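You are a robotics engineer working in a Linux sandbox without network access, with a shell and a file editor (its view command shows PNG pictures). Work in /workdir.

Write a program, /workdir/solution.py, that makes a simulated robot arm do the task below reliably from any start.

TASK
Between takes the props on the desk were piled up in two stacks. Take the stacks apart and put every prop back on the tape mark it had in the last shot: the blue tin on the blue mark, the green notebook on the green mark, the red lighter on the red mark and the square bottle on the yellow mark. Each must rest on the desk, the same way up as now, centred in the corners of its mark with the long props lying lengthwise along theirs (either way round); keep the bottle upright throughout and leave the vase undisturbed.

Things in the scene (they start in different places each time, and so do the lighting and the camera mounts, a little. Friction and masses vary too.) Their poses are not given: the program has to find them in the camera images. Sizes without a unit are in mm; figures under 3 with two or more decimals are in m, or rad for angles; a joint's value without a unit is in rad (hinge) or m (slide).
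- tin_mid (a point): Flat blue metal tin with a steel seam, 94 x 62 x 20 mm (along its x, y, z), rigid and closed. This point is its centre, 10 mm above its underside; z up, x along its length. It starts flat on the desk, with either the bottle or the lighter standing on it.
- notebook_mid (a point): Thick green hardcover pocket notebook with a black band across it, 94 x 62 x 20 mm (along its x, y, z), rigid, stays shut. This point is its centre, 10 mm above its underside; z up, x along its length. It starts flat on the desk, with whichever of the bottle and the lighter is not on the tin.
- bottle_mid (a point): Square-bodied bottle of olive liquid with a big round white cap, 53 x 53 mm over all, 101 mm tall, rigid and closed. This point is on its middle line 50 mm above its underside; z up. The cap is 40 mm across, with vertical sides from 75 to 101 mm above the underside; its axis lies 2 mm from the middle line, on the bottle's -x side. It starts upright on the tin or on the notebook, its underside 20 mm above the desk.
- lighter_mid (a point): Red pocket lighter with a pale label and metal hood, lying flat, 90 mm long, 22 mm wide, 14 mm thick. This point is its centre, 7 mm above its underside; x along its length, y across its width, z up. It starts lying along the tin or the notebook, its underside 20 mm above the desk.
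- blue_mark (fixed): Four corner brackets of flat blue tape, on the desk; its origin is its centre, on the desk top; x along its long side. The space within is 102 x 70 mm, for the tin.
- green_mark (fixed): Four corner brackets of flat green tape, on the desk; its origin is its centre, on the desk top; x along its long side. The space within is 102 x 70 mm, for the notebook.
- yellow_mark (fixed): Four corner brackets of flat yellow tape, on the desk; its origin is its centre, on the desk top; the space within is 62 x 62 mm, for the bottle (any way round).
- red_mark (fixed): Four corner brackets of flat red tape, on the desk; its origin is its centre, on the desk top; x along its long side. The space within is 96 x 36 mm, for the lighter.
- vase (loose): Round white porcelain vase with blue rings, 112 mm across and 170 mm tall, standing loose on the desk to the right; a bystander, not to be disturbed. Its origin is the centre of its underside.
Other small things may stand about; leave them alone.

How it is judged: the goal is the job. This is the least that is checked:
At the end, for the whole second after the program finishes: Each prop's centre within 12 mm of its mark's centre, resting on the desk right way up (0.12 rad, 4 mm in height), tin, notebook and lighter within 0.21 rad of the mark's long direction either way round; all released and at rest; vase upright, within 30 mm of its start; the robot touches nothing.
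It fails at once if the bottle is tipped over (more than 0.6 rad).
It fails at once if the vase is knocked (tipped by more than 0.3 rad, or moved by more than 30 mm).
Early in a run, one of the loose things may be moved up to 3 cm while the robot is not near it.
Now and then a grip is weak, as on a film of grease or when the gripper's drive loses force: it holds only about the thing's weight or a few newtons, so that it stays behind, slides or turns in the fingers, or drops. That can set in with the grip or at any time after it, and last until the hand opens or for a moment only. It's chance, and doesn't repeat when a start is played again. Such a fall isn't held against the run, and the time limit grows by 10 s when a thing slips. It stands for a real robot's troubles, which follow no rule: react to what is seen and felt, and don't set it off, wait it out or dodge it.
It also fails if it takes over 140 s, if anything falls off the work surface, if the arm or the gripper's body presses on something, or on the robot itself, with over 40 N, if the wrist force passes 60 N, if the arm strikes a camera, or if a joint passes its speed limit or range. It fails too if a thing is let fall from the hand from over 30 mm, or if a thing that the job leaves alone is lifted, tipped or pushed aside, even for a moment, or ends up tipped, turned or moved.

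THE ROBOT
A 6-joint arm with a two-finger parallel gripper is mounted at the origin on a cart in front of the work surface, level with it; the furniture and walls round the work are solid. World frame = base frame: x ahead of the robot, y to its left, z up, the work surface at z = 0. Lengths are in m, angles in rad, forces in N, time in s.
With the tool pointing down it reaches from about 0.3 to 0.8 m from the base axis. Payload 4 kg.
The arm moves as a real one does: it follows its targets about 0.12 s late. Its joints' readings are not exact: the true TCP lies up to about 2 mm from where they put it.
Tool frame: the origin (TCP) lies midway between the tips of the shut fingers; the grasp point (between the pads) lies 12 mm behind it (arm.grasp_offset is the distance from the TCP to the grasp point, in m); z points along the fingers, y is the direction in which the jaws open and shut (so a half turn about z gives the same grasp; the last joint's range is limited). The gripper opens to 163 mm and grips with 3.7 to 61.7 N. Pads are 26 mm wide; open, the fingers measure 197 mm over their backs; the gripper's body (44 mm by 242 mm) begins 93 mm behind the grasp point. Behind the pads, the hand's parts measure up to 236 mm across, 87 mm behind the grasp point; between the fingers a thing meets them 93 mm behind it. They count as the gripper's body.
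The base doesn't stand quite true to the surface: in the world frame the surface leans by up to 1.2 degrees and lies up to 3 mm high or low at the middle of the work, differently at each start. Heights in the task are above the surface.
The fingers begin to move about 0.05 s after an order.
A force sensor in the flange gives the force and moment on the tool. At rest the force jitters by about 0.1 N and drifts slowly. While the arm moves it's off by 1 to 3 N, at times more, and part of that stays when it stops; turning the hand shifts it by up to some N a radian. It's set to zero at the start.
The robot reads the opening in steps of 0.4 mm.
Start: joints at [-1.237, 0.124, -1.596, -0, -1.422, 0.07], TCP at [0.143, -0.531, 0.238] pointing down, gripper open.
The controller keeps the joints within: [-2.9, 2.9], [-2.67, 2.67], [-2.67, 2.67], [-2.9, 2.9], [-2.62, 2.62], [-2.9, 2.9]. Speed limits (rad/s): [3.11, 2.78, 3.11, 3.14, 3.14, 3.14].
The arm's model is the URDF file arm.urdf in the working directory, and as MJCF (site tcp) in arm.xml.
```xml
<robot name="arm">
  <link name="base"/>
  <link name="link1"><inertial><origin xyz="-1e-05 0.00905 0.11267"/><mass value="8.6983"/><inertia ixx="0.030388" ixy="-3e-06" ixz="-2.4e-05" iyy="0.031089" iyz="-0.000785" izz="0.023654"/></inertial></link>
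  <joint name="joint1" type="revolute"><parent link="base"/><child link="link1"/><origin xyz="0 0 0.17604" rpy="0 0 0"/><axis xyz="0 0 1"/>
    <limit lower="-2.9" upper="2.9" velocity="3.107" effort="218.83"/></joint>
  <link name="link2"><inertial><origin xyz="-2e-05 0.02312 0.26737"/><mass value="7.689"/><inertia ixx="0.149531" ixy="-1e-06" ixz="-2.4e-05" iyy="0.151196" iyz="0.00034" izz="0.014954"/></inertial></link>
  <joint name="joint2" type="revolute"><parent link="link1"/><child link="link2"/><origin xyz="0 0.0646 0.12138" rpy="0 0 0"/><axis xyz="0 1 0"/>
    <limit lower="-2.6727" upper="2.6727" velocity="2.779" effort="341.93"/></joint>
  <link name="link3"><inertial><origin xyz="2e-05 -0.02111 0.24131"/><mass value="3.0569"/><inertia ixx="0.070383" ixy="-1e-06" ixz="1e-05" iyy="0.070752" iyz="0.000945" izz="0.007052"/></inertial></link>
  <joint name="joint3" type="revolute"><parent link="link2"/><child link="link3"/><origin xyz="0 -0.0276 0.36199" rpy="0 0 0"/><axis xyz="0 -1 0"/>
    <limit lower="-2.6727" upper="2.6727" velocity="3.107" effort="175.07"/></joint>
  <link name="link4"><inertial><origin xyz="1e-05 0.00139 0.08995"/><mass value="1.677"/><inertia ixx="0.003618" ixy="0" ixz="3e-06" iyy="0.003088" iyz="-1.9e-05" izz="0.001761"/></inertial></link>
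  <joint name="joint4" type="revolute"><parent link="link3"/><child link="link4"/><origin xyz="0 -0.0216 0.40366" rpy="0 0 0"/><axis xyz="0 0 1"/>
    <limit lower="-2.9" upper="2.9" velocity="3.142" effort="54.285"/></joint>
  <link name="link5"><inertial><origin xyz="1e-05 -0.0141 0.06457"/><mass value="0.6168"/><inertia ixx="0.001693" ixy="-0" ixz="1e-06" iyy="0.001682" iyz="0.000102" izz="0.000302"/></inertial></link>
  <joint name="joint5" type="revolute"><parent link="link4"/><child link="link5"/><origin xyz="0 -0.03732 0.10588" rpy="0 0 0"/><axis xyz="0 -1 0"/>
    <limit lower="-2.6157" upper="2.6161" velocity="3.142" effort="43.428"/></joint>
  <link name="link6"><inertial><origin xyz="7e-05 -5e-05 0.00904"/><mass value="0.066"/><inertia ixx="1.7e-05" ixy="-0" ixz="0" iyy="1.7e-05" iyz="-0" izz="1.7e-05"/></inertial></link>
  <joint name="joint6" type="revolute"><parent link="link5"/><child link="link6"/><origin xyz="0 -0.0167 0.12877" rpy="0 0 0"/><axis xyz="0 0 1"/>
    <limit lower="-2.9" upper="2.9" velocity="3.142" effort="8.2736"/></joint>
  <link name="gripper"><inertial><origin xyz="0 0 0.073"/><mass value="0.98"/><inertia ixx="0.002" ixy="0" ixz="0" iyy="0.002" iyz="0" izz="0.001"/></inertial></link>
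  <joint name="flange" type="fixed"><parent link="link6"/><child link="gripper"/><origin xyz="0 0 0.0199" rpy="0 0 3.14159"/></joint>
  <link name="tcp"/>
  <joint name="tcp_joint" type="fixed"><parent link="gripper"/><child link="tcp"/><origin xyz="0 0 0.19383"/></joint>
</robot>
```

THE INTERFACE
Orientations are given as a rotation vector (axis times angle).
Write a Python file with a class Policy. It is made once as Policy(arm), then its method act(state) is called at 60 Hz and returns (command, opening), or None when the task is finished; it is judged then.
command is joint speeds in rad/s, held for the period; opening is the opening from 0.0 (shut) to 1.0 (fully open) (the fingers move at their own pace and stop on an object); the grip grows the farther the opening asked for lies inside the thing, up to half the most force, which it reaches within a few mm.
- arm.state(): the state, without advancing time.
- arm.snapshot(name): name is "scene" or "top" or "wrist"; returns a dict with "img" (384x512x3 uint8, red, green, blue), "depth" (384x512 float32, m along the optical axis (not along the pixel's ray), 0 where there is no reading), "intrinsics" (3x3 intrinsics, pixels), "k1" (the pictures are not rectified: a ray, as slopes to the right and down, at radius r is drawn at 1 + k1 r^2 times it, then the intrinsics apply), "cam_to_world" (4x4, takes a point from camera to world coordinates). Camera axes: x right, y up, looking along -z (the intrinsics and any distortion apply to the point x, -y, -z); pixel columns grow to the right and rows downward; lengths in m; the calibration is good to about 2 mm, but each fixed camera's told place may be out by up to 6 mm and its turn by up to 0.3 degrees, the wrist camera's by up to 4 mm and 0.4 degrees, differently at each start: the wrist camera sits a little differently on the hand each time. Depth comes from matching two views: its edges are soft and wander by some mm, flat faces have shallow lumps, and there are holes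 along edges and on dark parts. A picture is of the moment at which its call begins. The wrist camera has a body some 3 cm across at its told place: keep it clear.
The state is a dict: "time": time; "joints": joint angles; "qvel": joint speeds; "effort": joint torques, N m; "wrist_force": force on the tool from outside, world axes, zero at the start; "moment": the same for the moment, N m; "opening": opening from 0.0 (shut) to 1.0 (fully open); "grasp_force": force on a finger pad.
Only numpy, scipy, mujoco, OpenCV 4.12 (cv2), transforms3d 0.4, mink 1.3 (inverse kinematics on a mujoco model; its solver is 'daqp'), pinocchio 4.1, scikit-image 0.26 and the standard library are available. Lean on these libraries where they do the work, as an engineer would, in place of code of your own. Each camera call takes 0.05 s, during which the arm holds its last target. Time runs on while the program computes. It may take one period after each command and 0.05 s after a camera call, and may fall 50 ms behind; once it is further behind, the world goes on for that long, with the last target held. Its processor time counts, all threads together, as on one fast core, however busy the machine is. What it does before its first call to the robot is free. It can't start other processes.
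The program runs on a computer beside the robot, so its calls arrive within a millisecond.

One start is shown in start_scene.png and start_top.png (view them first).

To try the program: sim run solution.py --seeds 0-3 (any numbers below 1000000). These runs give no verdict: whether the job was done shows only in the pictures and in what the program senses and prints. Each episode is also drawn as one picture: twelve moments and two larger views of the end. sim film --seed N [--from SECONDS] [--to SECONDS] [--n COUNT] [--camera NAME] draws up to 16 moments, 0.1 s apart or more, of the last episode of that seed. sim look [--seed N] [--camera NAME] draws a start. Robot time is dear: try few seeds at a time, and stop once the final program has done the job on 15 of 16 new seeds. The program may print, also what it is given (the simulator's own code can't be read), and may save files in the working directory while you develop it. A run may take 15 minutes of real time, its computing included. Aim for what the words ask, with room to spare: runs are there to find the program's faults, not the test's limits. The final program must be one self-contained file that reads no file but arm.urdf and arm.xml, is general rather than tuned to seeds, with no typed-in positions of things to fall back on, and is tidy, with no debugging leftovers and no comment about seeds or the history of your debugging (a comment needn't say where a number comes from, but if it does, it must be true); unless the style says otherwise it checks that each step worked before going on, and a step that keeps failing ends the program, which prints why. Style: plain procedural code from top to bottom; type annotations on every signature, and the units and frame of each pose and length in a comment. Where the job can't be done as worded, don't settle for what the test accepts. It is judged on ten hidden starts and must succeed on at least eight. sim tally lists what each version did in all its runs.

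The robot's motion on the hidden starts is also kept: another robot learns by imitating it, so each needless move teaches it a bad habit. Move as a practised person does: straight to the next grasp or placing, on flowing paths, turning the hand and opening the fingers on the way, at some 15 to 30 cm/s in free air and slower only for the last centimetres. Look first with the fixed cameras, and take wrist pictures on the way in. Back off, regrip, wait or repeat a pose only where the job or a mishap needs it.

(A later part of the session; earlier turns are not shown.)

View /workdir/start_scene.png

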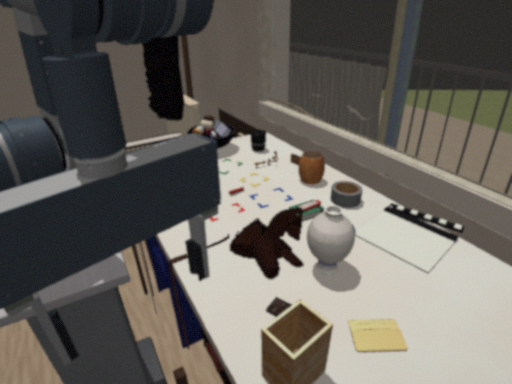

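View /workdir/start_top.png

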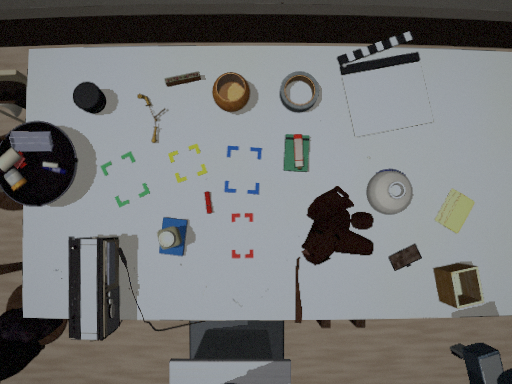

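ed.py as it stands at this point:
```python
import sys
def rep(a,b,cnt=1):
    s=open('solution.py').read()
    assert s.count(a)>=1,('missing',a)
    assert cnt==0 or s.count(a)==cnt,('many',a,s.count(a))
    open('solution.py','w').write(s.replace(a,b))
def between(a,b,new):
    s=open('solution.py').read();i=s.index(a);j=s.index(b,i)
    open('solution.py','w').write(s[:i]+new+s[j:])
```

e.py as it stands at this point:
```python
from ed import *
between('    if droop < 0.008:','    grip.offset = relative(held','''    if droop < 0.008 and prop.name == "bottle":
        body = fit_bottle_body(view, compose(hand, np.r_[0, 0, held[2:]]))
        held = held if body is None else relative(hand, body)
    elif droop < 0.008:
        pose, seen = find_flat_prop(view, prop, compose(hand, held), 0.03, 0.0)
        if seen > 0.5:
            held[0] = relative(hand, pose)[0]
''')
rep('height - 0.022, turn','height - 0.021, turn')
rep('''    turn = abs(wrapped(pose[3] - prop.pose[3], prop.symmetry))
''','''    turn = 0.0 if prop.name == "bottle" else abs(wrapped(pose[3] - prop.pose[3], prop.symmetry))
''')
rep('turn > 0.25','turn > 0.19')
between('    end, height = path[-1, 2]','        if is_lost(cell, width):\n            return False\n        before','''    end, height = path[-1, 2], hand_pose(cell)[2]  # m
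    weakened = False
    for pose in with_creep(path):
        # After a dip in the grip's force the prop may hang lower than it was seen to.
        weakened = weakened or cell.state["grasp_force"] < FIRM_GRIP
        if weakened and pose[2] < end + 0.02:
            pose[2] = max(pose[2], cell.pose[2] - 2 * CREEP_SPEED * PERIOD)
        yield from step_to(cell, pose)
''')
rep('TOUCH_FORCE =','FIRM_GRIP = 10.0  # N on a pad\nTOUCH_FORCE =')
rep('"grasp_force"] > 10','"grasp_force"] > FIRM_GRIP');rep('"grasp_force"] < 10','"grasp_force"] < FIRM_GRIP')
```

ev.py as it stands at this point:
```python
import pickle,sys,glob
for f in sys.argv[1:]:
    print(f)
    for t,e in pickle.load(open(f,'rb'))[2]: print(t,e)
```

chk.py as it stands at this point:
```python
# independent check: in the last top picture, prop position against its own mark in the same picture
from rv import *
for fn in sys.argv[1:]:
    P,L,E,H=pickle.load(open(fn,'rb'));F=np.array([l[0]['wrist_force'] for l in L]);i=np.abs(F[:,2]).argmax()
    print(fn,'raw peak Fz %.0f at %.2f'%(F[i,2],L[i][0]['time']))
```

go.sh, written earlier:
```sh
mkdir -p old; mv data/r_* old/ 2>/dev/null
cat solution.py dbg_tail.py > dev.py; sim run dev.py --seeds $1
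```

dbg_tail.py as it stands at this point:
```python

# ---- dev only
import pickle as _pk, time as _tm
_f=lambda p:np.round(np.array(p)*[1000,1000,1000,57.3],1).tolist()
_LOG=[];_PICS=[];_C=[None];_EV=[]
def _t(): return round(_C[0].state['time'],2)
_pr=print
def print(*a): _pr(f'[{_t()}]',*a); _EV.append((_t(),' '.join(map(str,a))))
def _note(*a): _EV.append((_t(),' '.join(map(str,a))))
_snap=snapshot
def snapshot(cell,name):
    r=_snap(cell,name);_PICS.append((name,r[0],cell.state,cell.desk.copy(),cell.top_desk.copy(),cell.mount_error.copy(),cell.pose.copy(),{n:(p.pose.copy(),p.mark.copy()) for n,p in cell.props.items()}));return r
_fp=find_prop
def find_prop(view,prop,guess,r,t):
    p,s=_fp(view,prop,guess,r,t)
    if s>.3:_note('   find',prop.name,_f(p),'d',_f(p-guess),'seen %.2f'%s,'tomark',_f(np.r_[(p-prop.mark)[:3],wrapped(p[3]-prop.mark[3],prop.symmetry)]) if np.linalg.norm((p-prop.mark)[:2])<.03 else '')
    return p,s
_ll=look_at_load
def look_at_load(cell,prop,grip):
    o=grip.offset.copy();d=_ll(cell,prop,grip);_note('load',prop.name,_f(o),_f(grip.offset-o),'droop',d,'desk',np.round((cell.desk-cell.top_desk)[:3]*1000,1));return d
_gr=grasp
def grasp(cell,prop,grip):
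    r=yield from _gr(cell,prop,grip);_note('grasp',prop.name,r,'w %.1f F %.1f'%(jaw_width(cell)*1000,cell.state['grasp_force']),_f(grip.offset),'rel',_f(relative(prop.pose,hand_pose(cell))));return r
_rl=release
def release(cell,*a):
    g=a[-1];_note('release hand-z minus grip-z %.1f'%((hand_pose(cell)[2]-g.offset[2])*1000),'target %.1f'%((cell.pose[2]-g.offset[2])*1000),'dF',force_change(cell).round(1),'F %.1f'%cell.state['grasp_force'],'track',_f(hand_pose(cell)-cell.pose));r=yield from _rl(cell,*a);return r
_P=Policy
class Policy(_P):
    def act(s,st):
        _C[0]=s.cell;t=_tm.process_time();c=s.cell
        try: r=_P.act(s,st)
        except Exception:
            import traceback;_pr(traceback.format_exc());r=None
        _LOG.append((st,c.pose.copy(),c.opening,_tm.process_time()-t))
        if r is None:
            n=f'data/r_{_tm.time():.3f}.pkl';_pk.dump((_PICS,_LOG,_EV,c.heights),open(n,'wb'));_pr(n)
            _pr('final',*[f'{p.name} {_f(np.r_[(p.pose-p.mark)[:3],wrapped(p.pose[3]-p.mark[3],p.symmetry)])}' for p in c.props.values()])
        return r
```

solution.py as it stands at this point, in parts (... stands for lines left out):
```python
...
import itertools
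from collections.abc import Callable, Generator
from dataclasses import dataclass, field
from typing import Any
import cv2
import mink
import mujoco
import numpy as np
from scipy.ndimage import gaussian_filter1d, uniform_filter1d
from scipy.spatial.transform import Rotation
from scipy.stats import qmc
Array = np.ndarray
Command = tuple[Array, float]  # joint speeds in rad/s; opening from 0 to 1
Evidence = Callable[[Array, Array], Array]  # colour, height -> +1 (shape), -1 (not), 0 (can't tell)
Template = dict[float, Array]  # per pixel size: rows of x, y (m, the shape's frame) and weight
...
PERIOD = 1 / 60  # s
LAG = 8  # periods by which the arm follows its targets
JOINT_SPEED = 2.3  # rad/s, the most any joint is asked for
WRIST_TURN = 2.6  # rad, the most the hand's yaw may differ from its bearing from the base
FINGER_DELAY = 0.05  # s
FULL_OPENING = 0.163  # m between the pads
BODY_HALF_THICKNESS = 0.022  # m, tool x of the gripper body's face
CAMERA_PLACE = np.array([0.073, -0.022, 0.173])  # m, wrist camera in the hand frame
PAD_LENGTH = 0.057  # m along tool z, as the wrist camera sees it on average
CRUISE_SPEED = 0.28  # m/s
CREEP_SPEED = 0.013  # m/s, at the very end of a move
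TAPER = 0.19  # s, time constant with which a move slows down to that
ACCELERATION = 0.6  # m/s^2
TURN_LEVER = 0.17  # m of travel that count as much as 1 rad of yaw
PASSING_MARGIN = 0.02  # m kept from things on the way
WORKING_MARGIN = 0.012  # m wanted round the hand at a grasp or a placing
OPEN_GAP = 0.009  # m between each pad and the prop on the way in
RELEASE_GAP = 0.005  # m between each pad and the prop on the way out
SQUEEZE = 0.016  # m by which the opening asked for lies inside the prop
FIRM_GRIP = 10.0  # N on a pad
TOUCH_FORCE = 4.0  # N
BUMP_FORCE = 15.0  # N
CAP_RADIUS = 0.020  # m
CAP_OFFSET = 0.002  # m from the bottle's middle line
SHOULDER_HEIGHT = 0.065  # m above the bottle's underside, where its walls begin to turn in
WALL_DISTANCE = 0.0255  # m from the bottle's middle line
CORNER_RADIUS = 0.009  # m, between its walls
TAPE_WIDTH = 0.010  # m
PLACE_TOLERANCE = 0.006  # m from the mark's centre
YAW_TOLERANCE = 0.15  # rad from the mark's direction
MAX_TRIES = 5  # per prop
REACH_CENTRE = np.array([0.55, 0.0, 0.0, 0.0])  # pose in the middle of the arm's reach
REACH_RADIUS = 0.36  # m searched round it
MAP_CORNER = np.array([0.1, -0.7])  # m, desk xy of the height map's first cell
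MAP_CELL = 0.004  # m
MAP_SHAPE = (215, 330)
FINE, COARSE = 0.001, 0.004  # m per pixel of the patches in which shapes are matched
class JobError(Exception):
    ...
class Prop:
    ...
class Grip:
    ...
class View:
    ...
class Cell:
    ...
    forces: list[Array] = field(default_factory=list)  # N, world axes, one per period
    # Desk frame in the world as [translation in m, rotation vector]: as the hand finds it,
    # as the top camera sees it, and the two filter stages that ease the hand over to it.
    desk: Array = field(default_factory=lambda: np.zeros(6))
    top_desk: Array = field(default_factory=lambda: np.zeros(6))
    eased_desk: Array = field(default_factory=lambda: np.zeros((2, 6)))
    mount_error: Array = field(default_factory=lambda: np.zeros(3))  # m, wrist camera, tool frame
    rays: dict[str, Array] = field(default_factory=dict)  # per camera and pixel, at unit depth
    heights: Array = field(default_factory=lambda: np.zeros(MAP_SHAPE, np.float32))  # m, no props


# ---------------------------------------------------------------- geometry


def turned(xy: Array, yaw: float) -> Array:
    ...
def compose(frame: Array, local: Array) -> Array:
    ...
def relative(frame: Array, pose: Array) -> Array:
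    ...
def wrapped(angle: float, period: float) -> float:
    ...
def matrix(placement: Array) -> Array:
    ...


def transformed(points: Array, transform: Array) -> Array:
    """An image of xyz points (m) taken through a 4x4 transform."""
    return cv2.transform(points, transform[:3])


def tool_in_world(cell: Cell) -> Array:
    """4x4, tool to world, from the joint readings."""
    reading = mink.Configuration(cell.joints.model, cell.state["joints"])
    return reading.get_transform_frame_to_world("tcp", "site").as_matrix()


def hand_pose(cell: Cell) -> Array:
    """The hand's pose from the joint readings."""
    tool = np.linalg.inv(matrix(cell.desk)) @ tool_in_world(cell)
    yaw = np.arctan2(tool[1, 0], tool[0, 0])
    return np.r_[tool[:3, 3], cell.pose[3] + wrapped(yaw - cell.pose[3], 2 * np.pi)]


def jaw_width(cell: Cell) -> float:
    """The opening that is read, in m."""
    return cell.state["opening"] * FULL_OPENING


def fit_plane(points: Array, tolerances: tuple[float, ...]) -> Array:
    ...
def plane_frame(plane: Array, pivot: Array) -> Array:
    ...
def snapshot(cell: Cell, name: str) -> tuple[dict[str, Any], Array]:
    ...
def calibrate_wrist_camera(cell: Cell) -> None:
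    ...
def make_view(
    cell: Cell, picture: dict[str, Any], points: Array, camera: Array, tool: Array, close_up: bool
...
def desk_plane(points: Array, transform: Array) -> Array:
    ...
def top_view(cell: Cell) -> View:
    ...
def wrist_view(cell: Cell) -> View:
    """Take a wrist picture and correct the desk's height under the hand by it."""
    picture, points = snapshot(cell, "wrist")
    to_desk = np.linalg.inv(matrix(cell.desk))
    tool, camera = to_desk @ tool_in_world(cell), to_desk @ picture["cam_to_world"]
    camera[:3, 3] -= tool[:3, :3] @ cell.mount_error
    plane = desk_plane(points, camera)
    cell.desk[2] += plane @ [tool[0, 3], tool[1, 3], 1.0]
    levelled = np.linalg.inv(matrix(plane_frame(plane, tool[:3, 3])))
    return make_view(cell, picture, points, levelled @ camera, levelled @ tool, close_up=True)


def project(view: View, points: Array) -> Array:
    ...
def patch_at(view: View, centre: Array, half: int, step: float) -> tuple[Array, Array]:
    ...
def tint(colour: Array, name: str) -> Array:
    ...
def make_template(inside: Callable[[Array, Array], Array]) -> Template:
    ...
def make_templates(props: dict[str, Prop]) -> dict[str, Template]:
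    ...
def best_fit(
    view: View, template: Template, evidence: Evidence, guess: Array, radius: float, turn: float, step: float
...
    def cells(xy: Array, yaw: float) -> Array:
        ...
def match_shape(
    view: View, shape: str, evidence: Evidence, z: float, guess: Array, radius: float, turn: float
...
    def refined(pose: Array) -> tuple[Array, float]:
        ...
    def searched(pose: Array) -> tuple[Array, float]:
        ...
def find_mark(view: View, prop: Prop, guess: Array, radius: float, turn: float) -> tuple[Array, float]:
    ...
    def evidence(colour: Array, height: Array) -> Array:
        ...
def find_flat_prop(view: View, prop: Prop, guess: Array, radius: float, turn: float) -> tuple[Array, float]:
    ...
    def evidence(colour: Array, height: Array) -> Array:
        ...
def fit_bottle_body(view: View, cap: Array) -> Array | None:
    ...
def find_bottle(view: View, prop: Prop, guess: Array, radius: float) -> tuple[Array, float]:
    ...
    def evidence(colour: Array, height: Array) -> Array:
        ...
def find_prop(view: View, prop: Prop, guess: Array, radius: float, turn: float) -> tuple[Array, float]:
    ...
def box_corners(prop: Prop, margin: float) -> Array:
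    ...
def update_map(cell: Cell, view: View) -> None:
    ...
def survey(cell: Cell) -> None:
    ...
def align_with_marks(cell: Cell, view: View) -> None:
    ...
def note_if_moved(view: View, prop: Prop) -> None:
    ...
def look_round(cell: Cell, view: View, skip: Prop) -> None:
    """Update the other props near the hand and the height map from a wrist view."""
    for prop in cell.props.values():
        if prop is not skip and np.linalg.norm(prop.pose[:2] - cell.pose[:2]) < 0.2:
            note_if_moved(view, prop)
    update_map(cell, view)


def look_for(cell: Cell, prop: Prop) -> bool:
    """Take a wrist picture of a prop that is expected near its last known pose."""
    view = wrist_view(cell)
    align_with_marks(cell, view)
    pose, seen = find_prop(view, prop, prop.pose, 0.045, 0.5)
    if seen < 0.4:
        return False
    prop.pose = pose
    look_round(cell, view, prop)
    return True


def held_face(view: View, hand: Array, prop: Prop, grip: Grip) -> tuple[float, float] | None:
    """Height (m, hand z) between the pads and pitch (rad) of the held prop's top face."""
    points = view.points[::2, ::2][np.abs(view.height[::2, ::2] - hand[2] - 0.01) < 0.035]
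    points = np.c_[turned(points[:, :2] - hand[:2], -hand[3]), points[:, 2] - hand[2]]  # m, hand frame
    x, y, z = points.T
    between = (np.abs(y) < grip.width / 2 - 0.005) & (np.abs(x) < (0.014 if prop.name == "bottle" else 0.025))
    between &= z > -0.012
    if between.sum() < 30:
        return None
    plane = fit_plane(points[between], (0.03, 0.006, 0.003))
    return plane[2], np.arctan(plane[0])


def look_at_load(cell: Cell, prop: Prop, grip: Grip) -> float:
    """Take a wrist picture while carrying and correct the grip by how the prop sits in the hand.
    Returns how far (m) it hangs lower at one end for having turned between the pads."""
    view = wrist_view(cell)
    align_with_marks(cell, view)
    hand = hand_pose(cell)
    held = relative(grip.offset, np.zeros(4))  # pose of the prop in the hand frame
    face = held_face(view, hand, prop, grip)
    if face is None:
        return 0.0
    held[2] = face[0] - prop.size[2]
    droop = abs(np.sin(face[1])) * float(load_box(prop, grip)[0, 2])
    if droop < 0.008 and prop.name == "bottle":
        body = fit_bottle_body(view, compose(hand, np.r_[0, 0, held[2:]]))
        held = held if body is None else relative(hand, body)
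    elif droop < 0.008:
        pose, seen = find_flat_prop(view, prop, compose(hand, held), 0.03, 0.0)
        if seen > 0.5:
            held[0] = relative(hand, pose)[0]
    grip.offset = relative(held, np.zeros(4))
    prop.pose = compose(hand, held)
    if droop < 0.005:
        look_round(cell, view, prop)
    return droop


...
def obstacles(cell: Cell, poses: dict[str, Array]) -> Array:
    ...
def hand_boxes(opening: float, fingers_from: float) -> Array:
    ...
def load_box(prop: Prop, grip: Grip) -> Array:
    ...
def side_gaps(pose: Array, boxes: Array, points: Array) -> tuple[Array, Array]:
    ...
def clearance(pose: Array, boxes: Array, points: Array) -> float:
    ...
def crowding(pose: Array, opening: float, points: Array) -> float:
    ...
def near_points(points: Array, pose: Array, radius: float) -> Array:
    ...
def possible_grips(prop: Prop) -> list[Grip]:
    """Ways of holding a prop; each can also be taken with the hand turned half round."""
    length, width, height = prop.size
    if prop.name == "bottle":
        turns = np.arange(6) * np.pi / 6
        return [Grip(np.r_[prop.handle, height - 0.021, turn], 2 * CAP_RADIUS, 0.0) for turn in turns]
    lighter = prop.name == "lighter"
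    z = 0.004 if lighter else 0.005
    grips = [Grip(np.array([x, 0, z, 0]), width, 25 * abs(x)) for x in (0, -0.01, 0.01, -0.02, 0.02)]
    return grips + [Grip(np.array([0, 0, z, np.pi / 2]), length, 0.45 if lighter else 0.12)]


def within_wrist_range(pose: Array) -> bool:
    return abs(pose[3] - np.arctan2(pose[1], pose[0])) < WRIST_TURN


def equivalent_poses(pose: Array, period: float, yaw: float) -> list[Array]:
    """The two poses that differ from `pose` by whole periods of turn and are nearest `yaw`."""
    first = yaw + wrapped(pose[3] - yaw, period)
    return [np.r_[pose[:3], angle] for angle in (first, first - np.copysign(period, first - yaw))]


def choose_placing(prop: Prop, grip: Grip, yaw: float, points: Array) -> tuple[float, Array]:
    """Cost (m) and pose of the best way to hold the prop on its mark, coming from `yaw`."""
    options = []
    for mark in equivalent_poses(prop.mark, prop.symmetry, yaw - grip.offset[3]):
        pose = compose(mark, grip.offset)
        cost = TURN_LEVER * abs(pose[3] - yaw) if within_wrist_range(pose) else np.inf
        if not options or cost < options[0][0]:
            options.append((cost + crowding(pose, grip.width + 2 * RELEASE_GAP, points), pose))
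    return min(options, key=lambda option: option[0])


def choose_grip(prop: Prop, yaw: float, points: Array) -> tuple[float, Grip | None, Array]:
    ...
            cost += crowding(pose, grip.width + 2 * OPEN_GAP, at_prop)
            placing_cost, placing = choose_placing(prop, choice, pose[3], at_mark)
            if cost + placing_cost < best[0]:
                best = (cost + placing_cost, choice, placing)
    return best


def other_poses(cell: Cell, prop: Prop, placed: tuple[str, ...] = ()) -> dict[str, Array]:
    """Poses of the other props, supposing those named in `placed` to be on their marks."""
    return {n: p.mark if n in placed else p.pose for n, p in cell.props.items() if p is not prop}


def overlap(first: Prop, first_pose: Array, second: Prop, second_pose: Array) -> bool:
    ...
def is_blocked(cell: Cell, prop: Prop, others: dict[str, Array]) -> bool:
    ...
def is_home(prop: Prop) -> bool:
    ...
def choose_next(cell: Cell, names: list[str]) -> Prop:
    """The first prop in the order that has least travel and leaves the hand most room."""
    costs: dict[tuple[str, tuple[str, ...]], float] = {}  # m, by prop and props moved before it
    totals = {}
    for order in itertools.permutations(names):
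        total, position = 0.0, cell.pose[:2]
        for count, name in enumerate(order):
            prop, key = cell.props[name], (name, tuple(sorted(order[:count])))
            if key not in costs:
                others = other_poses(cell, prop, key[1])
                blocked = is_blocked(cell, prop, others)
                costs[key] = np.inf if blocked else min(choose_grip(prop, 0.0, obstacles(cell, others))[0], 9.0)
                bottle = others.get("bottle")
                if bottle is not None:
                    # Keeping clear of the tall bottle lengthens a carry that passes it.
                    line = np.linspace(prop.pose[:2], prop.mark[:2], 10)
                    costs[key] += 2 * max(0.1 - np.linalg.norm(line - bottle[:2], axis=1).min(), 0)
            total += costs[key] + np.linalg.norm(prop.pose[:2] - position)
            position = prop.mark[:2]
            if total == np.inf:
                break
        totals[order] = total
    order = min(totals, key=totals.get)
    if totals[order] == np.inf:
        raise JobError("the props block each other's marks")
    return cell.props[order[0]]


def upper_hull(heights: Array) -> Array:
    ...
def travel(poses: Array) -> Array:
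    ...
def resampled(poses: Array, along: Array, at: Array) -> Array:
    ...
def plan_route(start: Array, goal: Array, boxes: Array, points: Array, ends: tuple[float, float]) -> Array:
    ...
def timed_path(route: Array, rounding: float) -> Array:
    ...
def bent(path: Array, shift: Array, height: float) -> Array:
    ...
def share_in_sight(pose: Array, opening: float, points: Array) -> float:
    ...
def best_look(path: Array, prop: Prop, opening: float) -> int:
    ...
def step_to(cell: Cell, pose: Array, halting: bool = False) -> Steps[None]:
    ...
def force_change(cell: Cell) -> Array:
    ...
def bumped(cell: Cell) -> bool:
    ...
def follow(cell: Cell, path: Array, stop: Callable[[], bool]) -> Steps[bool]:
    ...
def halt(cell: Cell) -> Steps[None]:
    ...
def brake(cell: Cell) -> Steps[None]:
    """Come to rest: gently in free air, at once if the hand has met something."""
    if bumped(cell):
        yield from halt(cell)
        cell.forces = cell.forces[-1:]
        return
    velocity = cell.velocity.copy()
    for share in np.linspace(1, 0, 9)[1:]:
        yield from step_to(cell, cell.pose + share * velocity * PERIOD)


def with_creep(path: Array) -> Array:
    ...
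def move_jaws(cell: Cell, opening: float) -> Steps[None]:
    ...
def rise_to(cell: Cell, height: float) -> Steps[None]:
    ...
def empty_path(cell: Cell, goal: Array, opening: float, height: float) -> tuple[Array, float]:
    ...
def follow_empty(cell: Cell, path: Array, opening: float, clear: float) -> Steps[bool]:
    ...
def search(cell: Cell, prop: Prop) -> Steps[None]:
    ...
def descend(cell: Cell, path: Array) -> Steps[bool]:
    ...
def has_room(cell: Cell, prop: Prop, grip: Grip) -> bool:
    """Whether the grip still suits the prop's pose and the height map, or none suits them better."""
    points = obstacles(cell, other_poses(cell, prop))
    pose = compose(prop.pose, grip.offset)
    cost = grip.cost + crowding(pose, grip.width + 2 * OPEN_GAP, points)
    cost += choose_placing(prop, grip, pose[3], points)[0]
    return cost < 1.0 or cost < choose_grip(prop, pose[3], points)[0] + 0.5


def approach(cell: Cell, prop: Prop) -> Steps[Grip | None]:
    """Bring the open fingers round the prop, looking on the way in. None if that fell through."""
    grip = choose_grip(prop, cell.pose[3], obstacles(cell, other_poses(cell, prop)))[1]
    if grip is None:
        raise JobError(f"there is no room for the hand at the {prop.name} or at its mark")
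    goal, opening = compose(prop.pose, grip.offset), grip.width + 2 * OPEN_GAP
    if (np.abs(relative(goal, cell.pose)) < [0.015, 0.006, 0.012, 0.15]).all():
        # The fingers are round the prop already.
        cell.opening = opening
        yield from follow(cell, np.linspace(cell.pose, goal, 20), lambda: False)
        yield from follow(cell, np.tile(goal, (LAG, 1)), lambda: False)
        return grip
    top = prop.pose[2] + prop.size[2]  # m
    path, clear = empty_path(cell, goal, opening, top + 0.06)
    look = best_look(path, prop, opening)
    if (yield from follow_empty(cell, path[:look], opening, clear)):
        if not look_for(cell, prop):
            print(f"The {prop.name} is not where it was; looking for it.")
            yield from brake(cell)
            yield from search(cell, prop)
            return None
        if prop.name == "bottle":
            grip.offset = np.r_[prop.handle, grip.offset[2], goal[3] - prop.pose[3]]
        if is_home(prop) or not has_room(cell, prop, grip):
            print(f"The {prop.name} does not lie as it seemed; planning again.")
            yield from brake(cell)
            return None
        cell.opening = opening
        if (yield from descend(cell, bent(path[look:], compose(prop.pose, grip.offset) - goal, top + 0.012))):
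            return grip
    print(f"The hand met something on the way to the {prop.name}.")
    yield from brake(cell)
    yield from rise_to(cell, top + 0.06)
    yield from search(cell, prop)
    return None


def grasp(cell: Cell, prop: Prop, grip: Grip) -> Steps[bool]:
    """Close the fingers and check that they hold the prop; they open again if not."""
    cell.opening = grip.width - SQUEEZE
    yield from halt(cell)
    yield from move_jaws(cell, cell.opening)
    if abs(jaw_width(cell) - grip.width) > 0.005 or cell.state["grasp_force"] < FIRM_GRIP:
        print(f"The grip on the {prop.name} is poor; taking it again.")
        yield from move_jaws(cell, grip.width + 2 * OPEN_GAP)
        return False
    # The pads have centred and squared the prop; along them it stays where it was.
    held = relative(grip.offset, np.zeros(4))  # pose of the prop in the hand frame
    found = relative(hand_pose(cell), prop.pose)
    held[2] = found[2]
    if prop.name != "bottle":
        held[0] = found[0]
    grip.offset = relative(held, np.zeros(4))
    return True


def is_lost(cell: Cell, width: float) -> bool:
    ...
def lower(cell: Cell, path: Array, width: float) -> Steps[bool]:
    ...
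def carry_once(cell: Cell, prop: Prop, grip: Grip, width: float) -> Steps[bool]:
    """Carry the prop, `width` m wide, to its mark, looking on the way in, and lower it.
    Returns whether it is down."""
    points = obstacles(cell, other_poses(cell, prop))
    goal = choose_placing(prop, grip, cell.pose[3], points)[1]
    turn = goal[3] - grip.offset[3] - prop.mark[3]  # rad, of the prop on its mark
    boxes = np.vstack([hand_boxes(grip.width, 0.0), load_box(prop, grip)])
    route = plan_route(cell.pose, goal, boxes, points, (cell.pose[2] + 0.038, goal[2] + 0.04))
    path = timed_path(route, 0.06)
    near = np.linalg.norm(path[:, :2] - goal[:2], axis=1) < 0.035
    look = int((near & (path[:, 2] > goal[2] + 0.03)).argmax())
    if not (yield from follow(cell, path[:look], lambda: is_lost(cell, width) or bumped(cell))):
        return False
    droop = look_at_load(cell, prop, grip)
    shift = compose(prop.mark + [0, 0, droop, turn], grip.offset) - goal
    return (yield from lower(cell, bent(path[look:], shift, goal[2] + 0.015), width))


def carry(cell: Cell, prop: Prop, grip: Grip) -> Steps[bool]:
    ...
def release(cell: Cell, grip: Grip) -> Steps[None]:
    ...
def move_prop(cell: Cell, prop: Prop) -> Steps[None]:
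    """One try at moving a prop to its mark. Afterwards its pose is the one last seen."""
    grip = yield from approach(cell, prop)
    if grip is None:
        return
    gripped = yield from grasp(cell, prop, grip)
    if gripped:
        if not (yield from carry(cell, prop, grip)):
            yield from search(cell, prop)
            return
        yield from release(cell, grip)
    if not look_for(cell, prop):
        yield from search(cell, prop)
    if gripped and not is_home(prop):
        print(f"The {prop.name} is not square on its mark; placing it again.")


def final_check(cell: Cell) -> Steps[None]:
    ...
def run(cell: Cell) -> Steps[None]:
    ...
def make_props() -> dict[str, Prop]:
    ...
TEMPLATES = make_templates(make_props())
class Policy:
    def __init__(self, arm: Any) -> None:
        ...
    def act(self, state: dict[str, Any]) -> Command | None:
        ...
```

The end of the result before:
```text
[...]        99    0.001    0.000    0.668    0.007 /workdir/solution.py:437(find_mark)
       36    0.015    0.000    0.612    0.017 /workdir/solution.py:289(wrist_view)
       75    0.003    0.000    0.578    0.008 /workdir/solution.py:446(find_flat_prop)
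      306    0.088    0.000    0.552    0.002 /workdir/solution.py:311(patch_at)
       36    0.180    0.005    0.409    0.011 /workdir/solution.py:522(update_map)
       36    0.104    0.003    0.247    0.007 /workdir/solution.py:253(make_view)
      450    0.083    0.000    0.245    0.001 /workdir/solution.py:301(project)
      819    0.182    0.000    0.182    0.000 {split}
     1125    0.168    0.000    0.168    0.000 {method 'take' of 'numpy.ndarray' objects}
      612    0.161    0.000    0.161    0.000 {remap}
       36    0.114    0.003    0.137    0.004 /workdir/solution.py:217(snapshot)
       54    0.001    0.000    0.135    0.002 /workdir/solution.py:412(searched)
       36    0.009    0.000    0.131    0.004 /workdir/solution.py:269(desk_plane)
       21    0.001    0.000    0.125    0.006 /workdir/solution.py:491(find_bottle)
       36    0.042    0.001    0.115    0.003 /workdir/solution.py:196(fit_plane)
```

```bash
cd /workdir; cat > e.py <<'E'
from ed import *
between('def tool_in_world','def jaw_width','''def tool_in_world(cell: Cell, age: float = 0.0) -> Array:
    """4x4, tool to world, from the joint readings; as it was `age` s ago."""
    reading = mink.Configuration(cell.joints.model, cell.state["joints"] - age * cell.state["qvel"])
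    return reading.get_transform_frame_to_world("tcp", "site").as_matrix()


def hand_pose(cell: Cell, age: float = 0.0) -> Array:
    """The hand's pose from the joint readings; as it was `age` s ago."""
    tool = np.linalg.inv(matrix(cell.desk)) @ tool_in_world(cell, age)
    yaw = np.arctan2(tool[1, 0], tool[0, 0])
    return np.r_[tool[:3, 3], cell.pose[3] + wrapped(yaw - cell.pose[3], 2 * np.pi)]


''')
rep('''    to_desk = np.linalg.inv(matrix(cell.desk))
    tool, camera = to_desk @ tool_in_world(cell), to_desk @ picture["cam_to_world"]
''','''    tool = np.linalg.inv(matrix(cell.desk)) @ tool_in_world(cell, cell.picture_age)
    camera = tool @ np.linalg.inv(tool_in_world(cell)) @ picture["cam_to_world"]
    cell.picture_velocity = (hand_pose(cell) - hand_pose(cell, PERIOD))[:2] / PERIOD
''')
rep('''    rays: dict''','''    picture_age: float = 0.0  # s by which a wrist picture is older than its told pose
    age_weight: float = 0.02  # (m/s)^2, how well that is known
    picture_velocity: Array = field(default_factory=lambda: np.zeros(2))  # m/s, desk xy, at the last one
    rays: dict''')
rep('''    hand = hand_pose(cell)
    held = relative(grip.offset, np.zeros(4))  # pose of the prop in the hand frame
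    face''','''    hand = hand_pose(cell, cell.picture_age)
    held = relative(grip.offset, np.zeros(4))  # pose of the prop in the hand frame
    face''')
rep('''    prop.pose = compose(hand, held)
    if droop < 0.005:
        look_round(cell, view, prop)
''','')
between('def look_for','def held_face','''def look_for(cell: Cell, prop: Prop) -> View | None:
    """Take a wrist picture and find the prop near its last known pose. None if it is not there."""
    view = wrist_view(cell)
    align_with_marks(cell, view)
    pose, seen = find_prop(view, prop, prop.pose, 0.045, 0.5)
    if seen < 0.4:
        return None
    prop.pose = pose
    return view


def look_at_rest(cell: Cell, prop: Prop, landmark: str) -> View | None:
    """Like look_for, after a picture taken on the move. How far the landmark, the prop's "pose"
    or its "mark", seems to have shifted between the two tells how old wrist pictures are."""
    velocity, before = cell.picture_velocity, cell.desk[:2] + getattr(prop, landmark)[:2]
    view = look_for(cell, prop)
    drift = before - cell.desk[:2] - getattr(prop, landmark)[:2]  # m, desk xy
    if view is not None and np.linalg.norm(drift) < 0.008:
        velocity = velocity - cell.picture_velocity
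        cell.age_weight += velocity @ velocity
        cell.picture_age = max(cell.picture_age + drift @ velocity / cell.age_weight, 0.0)
    return view


''')
rep('''        if not look_for(cell, prop):
            print(f"The {prop.name} is not where it was; looking for it.")
            yield from brake(cell)
            yield from search(cell, prop)
            return None
''','''        view = look_for(cell, prop)
        if view is None:
            print(f"The {prop.name} is not where it was; looking for it.")
            yield from brake(cell)
            yield from search(cell, prop)
            return None
        look_round(cell, view, prop)
''')
rep('''    if not look_for(cell, prop):
        yield from search(cell, prop)
''','''    view = look_at_rest(cell, prop, "mark")
    if view is None:
        yield from search(cell, prop)
    else:
        look_round(cell, view, prop)
''')
rep('''    yield from halt(cell)
    yield from move_jaws(cell, cell.opening)
    if abs(jaw''','''    yield from halt(cell)
    look_at_rest(cell, prop, "pose")
    yield from move_jaws(cell, cell.opening)
    if abs(jaw''')
rep('''    held[2] = found[2]
    if prop.name != "bottle":
        held[0] = found[0]
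''','''    held[2] = found[2]
    if prop.name == "bottle":
        held[3] = found[3]
        held[:2] = -turned(prop.handle, held[3])
    else:
        held[0] = found[0]
''')
rep('''    # The pads have centred and squared the prop; along them it stays where it was.
''','''    # The pads centre the round cap. They centre and square a flat prop across them only.
''')
rep('z = 0.004 if lighter else 0.005','z = 0.005 if lighter else 0.006')
between('def choose_placing','def other_poses','''def turning_cost(start: Array, end: Array) -> float:
    """Travel (m) that turning adds to a move between two poses, and a little for ending far from
    the wrist's middle position; infinite beyond its range."""
    distance = np.linalg.norm(end[:2] - start[:2])
    twist = abs(end[3] - np.arctan2(end[1], end[0]))  # rad
    if twist > WRIST_TURN:
        return np.inf
    return np.hypot(distance, TURN_LEVER * (end[3] - start[3])) - distance + 0.03 * twist


def choose_placing(prop: Prop, grip: Grip, start: Array, points: Array) -> tuple[float, Array]:
    """Cost (m) and hand pose of the best way to hold the prop on its mark, from pose `start`."""
    marks = equivalent_poses(prop.mark, prop.symmetry, start[3] - grip.offset[3])
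    poses = [compose(mark, grip.offset) for mark in marks]
    costs = [turning_cost(start, pose) + crowding(pose, grip.width + 2 * RELEASE_GAP, points) for pose in poses]
    return min(costs), poses[int(np.argmin(costs))]


def choose_grip(prop: Prop, start: Array, points: Array) -> tuple[float, Grip | None]:
    """Cost (m) and grip of the best way to move a prop, with the hand coming from pose `start`."""
    at_prop, at_mark = near_points(points, prop.pose, 0.16), near_points(points, prop.mark, 0.16)
    best_cost, best = np.inf, None
    for grip in possible_grips(prop):
        for pose in equivalent_poses(compose(prop.pose, grip.offset), np.pi, start[3]):
            cost = grip.cost + turning_cost(start, pose)
            if cost < best_cost:
                choice = Grip(np.r_[grip.offset[:3], pose[3] - prop.pose[3]], grip.width, grip.cost)
                cost += crowding(pose, grip.width + 2 * OPEN_GAP, at_prop)
                cost += choose_placing(prop, choice, pose, at_mark)[0]
                if cost < best_cost:
                    best_cost, best = cost, choice
    return best_cost, best


''')
between('def within_wrist_range','def equivalent_poses','')
rep('choose_grip(prop, 0.0, ','choose_grip(prop, REACH_CENTRE, ')
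rep('grip, pose[3], points','grip, pose, points');rep('choose_grip(prop, pose[3], ','choose_grip(prop, pose, ')
rep('choose_grip(prop, cell.pose[3], ','choose_grip(prop, cell.pose, ');rep('grip, cell.pose[3], points','grip, cell.pose, points')
s=open('dbg_tail.py').read()
s=s.replace("'droop',d,","'droop %.1f age %.1f'%(d*1000,cell.picture_age*1000),")
open('dbg_tail.py','w').write(s)
E
python e.py; sh go.sh 15-15 | grep -v drawn;  python ev.py data/r_* | grep -E "data|load|grasp"; sh go.sh 20-26 | grep -v drawn; python chk.py data/r_*; python ev.py data/r_* | grep -E "data|load|False"
```

```text
seed 15: ran (22.75 s, 0.12 s of it while the program computed)
  peaks (forces smoothed over 0.04 s; joint_speed as a share of its limit): {'wrist_N': 2.36, 'joint_speed': 0.36}
  printed:
    [21.4] All four props are on their marks.
    data/r_1799219270.068.pkl
    final tin [0.0, 2.2, 0.0, -0.0] notebook [1.6, -0.9, 0.0, -0.3] lighter [2.0, -1.7, 0.0, -0.8] bottle [1.2, 1.6, 0.0, -0.5]
1 run
data/r_1799219270.068.pkl
4.95 grasp lighter True w 21.4 F 30.8 [1.0, 0.0, 3.8, 0.0] rel [1.0, -0.0, 3.8, -0.5]
6.75 load lighter [1.0, 0.0, 3.8, 0.0] [0.0, 0.0, -0.2, 0.0] droop 0.2 age 1.3 desk [ 2.  -5.5 -4.1]
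10.22 grasp bottle True w 40.0 F 29.0 [-0.9, 1.2, 79.1, 64.8] rel [1.5, 1.7, 79.1, 64.8]
11.13 load bottle [-0.9, 1.2, 79.1, 64.8] [0.9, 0.7, 1.5, 0.6] droop 0.5 age 4.4 desk [ 2.9 -2.  -4.4]
14.3 grasp tin True w 61.8 F 30.8 [0.5, 0.0, 6.5, 0.0] rel [0.5, -1.0, 6.5, -0.1]
15.3 load tin [0.5, 0.0, 6.5, 0.0] [-0.0, -0.0, 0.2, 0.0] droop 0.4 age 5.6 desk [ 1.1  0.4 -5.2]
18.63 grasp notebook True w 61.8 F 30.8 [-0.4, -0.0, 4.7, 0.0] rel [-0.4, -0.1, 4.7, 0.7]
19.45 load notebook [-0.4, -0.0, 4.7, 0.0] [0.2, 0.0, 0.3, 0.0] droop 0.4 age 6.7 desk [ 2.6 -3.9 -4.6]
seed 20: ran (20.99 s, 0.14 s of it while the program computed)
  peaks (forces smoothed over 0.04 s; joint_speed as a share of its limit): {'wrist_N': 2.62, 'joint_speed': 0.35}
  printed:
    [19.64] All four props are on their marks.
    data/r_1799219353.704.pkl
    final tin [-0.1, 0.8, 0.0, 0.2] notebook [0.9, 1.3, 0.0, -0.1] lighter [0.3, 0.9, 0.0, -0.4] bottle [0.2, -0.5, 0.0, 0.1]
seed 21: ran (22.58 s, 0.17 s of it while the program computed)
  peaks (forces smoothed over 0.04 s; joint_speed as a share of its limit): {'wrist_N': 2.82, 'joint_speed': 0.42}
  printed:
    [21.23] All four props are on their marks.
    data/r_1799219347.998.pkl
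    final tin [1.1, -0.3, 0.0, -0.0] notebook [0.6, -0.1, 0.0, 0.0] lighter [0.6, -0.8, 0.0, -0.1] bottle [2.4, 1.0, 0.0, 0.3]
seed 22: ran (23.62 s, 0.11 s of it while the program computed)
  peaks (forces smoothed over 0.04 s; joint_speed as a share of its limit): {'wrist_N': 2.74, 'joint_speed': 0.37}
  printed:
    [16.44] The tin slipped out of the fingers.
    [22.23] All four props are on their marks.
    data/r_1799219378.117.pkl
    final tin [-1.1, 1.6, 0.0, -0.1] notebook [0.1, 0.2, 0.0, 0.3] lighter [0.2, 0.0, 0.0, -0.1] bottle [-0.2, 0.7, 0.0, 0.4]
seed 23: ran (22.9 s, 0.17 s of it while the program computed)
  peaks (forces smoothed over 0.04 s; joint_speed as a share of its limit): {'wrist_N': 2.56, 'joint_speed': 0.31}
  printed:
    [16.72] The tin slipped out of the fingers.
    [21.55] All four props are on their marks.
    data/r_1799219365.713.pkl
    final tin [0.8, -0.1, 0.0, -0.1] notebook [2.8, 2.7, 0.0, 0.0] lighter [0.4, -0.2, 0.0, 1.2] bottle [1.0, -1.4, 0.0, -2.1]
seed 24: ran (21.33 s, 0.1 s of it while the program computed)
  peaks (forces smoothed over 0.04 s; joint_speed as a share of its limit): {'wrist_N': 3.02, 'joint_speed': 0.3}
  printed:
    [19.98] All four props are on their marks.
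    data/r_1799219425.569.pkl
    final tin [-0.5, 1.3, 0.0, -0.0] notebook [-0.1, 1.8, 0.0, -0.2] lighter [0.6, 1.9, 0.0, -0.7] bottle [-0.4, 1.7, 0.0, -0.6]
seed 25: ran (22.62 s, 0.15 s of it while the program computed)
  peaks (forces smoothed over 0.04 s; joint_speed as a share of its limit): {'wrist_N': 2.52, 'joint_speed': 0.29}
  printed:
    [21.27] All four props are on their marks.
    data/r_1799219425.434.pkl
    final tin [1.1, 0.2, 0.0, -0.1] notebook [0.8, 0.5, 0.0, -0.3] lighter [0.8, 0.4, 0.0, 0.0] bottle [2.1, 0.4, 0.0, 1.6]
seed 26: ran (20.72 s, 0.19 s of it while the program computed)
  peaks (forces smoothed over 0.04 s; joint_speed as a share of its limit): {'wrist_N': 2.35, 'joint_speed': 0.41}
  printed:
    [19.38] All four props are on their marks.
    data/r_1799219448.622.pkl
    final tin [-0.5, 3.0, 0.0, -0.0] notebook [0.9, 2.4, 0.0, -0.4] lighter [-0.0, -2.1, 0.0, -0.1] bottle [0.2, 4.8, 0.0, 0.2]
7 run
data/r_1799219347.998.pkl raw peak Fz 4 at 15.72
data/r_1799219353.704.pkl raw peak Fz 4 at 3.06
data/r_1799219365.713.pkl raw peak Fz 3 at 11.50
data/r_1799219378.117.pkl raw peak Fz -4 at 18.91
data/r_1799219425.434.pkl raw peak Fz 4 at 1.85
data/r_1799219425.569.pkl raw peak Fz 7 at 3.72
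data/r_1799219448.622.pkl raw peak Fz -5 at 7.96
data/r_1799219347.998.pkl
5.42 load lighter [-0.1, 0.0, 4.5, -0.0] [0.1, -0.0, -0.2, 0.0] droop 0.3 age 0.0 desk [-4.1 -4.7 -6.3]
9.52 load tin [2.7, 0.0, 5.9, 0.0] [-0.2, 0.0, 0.1, 0.0] droop 0.5 age 0.0 desk [-3.7 -5.  -6.3]
14.02 load bottle [-1.5, -0.3, 79.5, 14.7] [-0.1, 0.8, 1.7, 0.1] droop 0.1 age 0.3 desk [-2.4 -5.4 -7. ]
19.32 load notebook [-0.5, 0.0, 5.8, -0.0] [-0.2, 0.0, 0.1, 0.0] droop 0.5 age 0.2 desk [-4.6 -4.7 -5.8]
data/r_1799219353.704.pkl
5.51 load lighter [-0.6, 0.0, 4.0, -0.0] [0.5, -0.0, -0.1, 0.0] droop 0.6 age 0.0 desk [ 2.   8.9 -6.2]
9.47 load bottle [-1.5, 0.1, 80.0, 5.0] [0.9, -0.6, 1.4, 0.3] droop 0.4 age 0.4 desk [ 1.9  7.4 -6.9]
13.57 load notebook [0.3, 0.0, 5.1, 0.0] [0.0, 0.0, 0.1, 0.0] droop 0.3 age 1.0 desk [ 2.4  9.  -6.7]
17.73 load tin [1.2, 0.0, 5.7, 0.0] [-0.3, -0.0, 0.1, 0.0] droop 0.5 age 0.9 desk [ 1.   8.3 -7.5]
data/r_1799219365.713.pkl
5.03 load lighter [-1.3, 0.0, 4.8, -0.0] [0.1, -0.0, -0.2, 0.0] droop 0.3 age 0.0 desk [-1.1  4.6  1.1]
9.15 load notebook [1.1, -0.0, 6.3, -0.0] [-0.0, 0.0, 0.2, 0.0] droop 0.5 age 0.0 desk [-0.1  5.7  1. ]
13.05 load bottle [-1.5, -0.2, 78.7, 6.4] [-0.2, -0.9, 1.9, -2.0] droop 0.3 age 1.7 desk [-1.9  3.3  1.1]
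19.63 load tin [-0.2, 0.0, 5.8, -0.0] [-0.1, 0.0, 0.1, 0.0] droop 0.5 age 1.6 desk [-1.   4.4  1. ]
data/r_1799219378.117.pkl
4.72 load bottle [-1.9, -1.0, 79.8, -29.4] [0.2, 0.9, 1.8, -0.4] droop 0.1 age 0.0 desk [-0.   2.2  4.1]
8.89 load lighter [1.9, -0.0, 4.5, -0.0] [0.0, 0.0, -0.2, 0.0] droop 0.3 age 0.0 desk [0.3 1.4 4.3]
13.01 load notebook [1.1, 0.0, 5.7, 0.0] [-0.2, 0.0, 0.2, 0.0] droop 0.4 age 0.2 desk [0.5 3.6 4.2]
20.31 load tin [0.2, 0.0, 5.7, 0.0] [-0.1, -0.0, 0.2, 0.0] droop 0.3 age 0.0 desk [1.2 2.1 4.2]
data/r_1799219425.434.pkl
5.82 load bottle [-1.6, 0.0, 79.2, 10.2] [-0.1, 0.9, 1.7, 2.2] droop 0.1 age 0.0 desk [7.  2.8 5.2]
10.62 load tin [-1.7, -0.0, 5.0, 0.0] [0.3, 0.0, 0.1, 0.0] droop 0.4 age 0.0 desk [5.4 3.6 4.8]
14.67 load lighter [-1.1, 0.0, 3.5, -0.0] [0.0, 0.0, -0.1, 0.0] droop 0.7 age 0.0 desk [6.3 2.4 5.3]
19.32 load notebook [0.2, 0.0, 5.3, 0.0] [0.3, 0.0, 0.1, 0.0] droop 0.5 age 0.2 desk [5.2 2.4 5.1]
data/r_1799219425.569.pkl
4.93 load bottle [0.8, -2.0, 79.8, 45.5] [-1.3, -0.1, 1.4, -1.3] droop 0.1 age 0.0 desk [ 4.7 -6.4  2.6]
9.23 load lighter [-0.6, 0.0, 4.6, 0.0] [0.5, 0.0, -0.2, 0.0] droop 0.2 age 0.0 desk [ 5.2 -5.3  2.5]
13.43 load notebook [1.5, 0.0, 5.3, 0.0] [0.2, 0.0, 0.2, 0.0] droop 0.4 age 2.4 desk [ 4.9 -6.2  3.3]
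18.07 load tin [0.2, 0.0, 5.9, 0.0] [-0.4, -0.0, 0.1, 0.0] droop 0.1 age 1.2 desk [ 6.5 -6.9  2.4]
data/r_1799219448.622.pkl
4.64 load bottle [-1.8, -0.9, 80.0, -31.3] [-0.1, -0.0, 1.7, -0.4] droop 0.5 age 0.0 desk [ 4.2 -0.1  0.9]
9.14 load notebook [2.0, 0.0, 5.8, 0.0] [-0.8, 0.0, 0.3, 0.0] droop 0.4 age 6.3 desk [ 5.8 -1.7  1. ]
13.43 load lighter [-0.4, 0.0, 4.0, 0.0] [-0.3, 0.0, -0.1, 0.0] droop 0.5 age 5.6 desk [ 6.3 -4.1  1.6]
17.46 load tin [-0.1, 0.0, 5.3, 0.0] [0.5, 0.0, 0.2, 0.0] droop 0.4 age 5.6 desk [ 5.4 -1.3  1.3]
```

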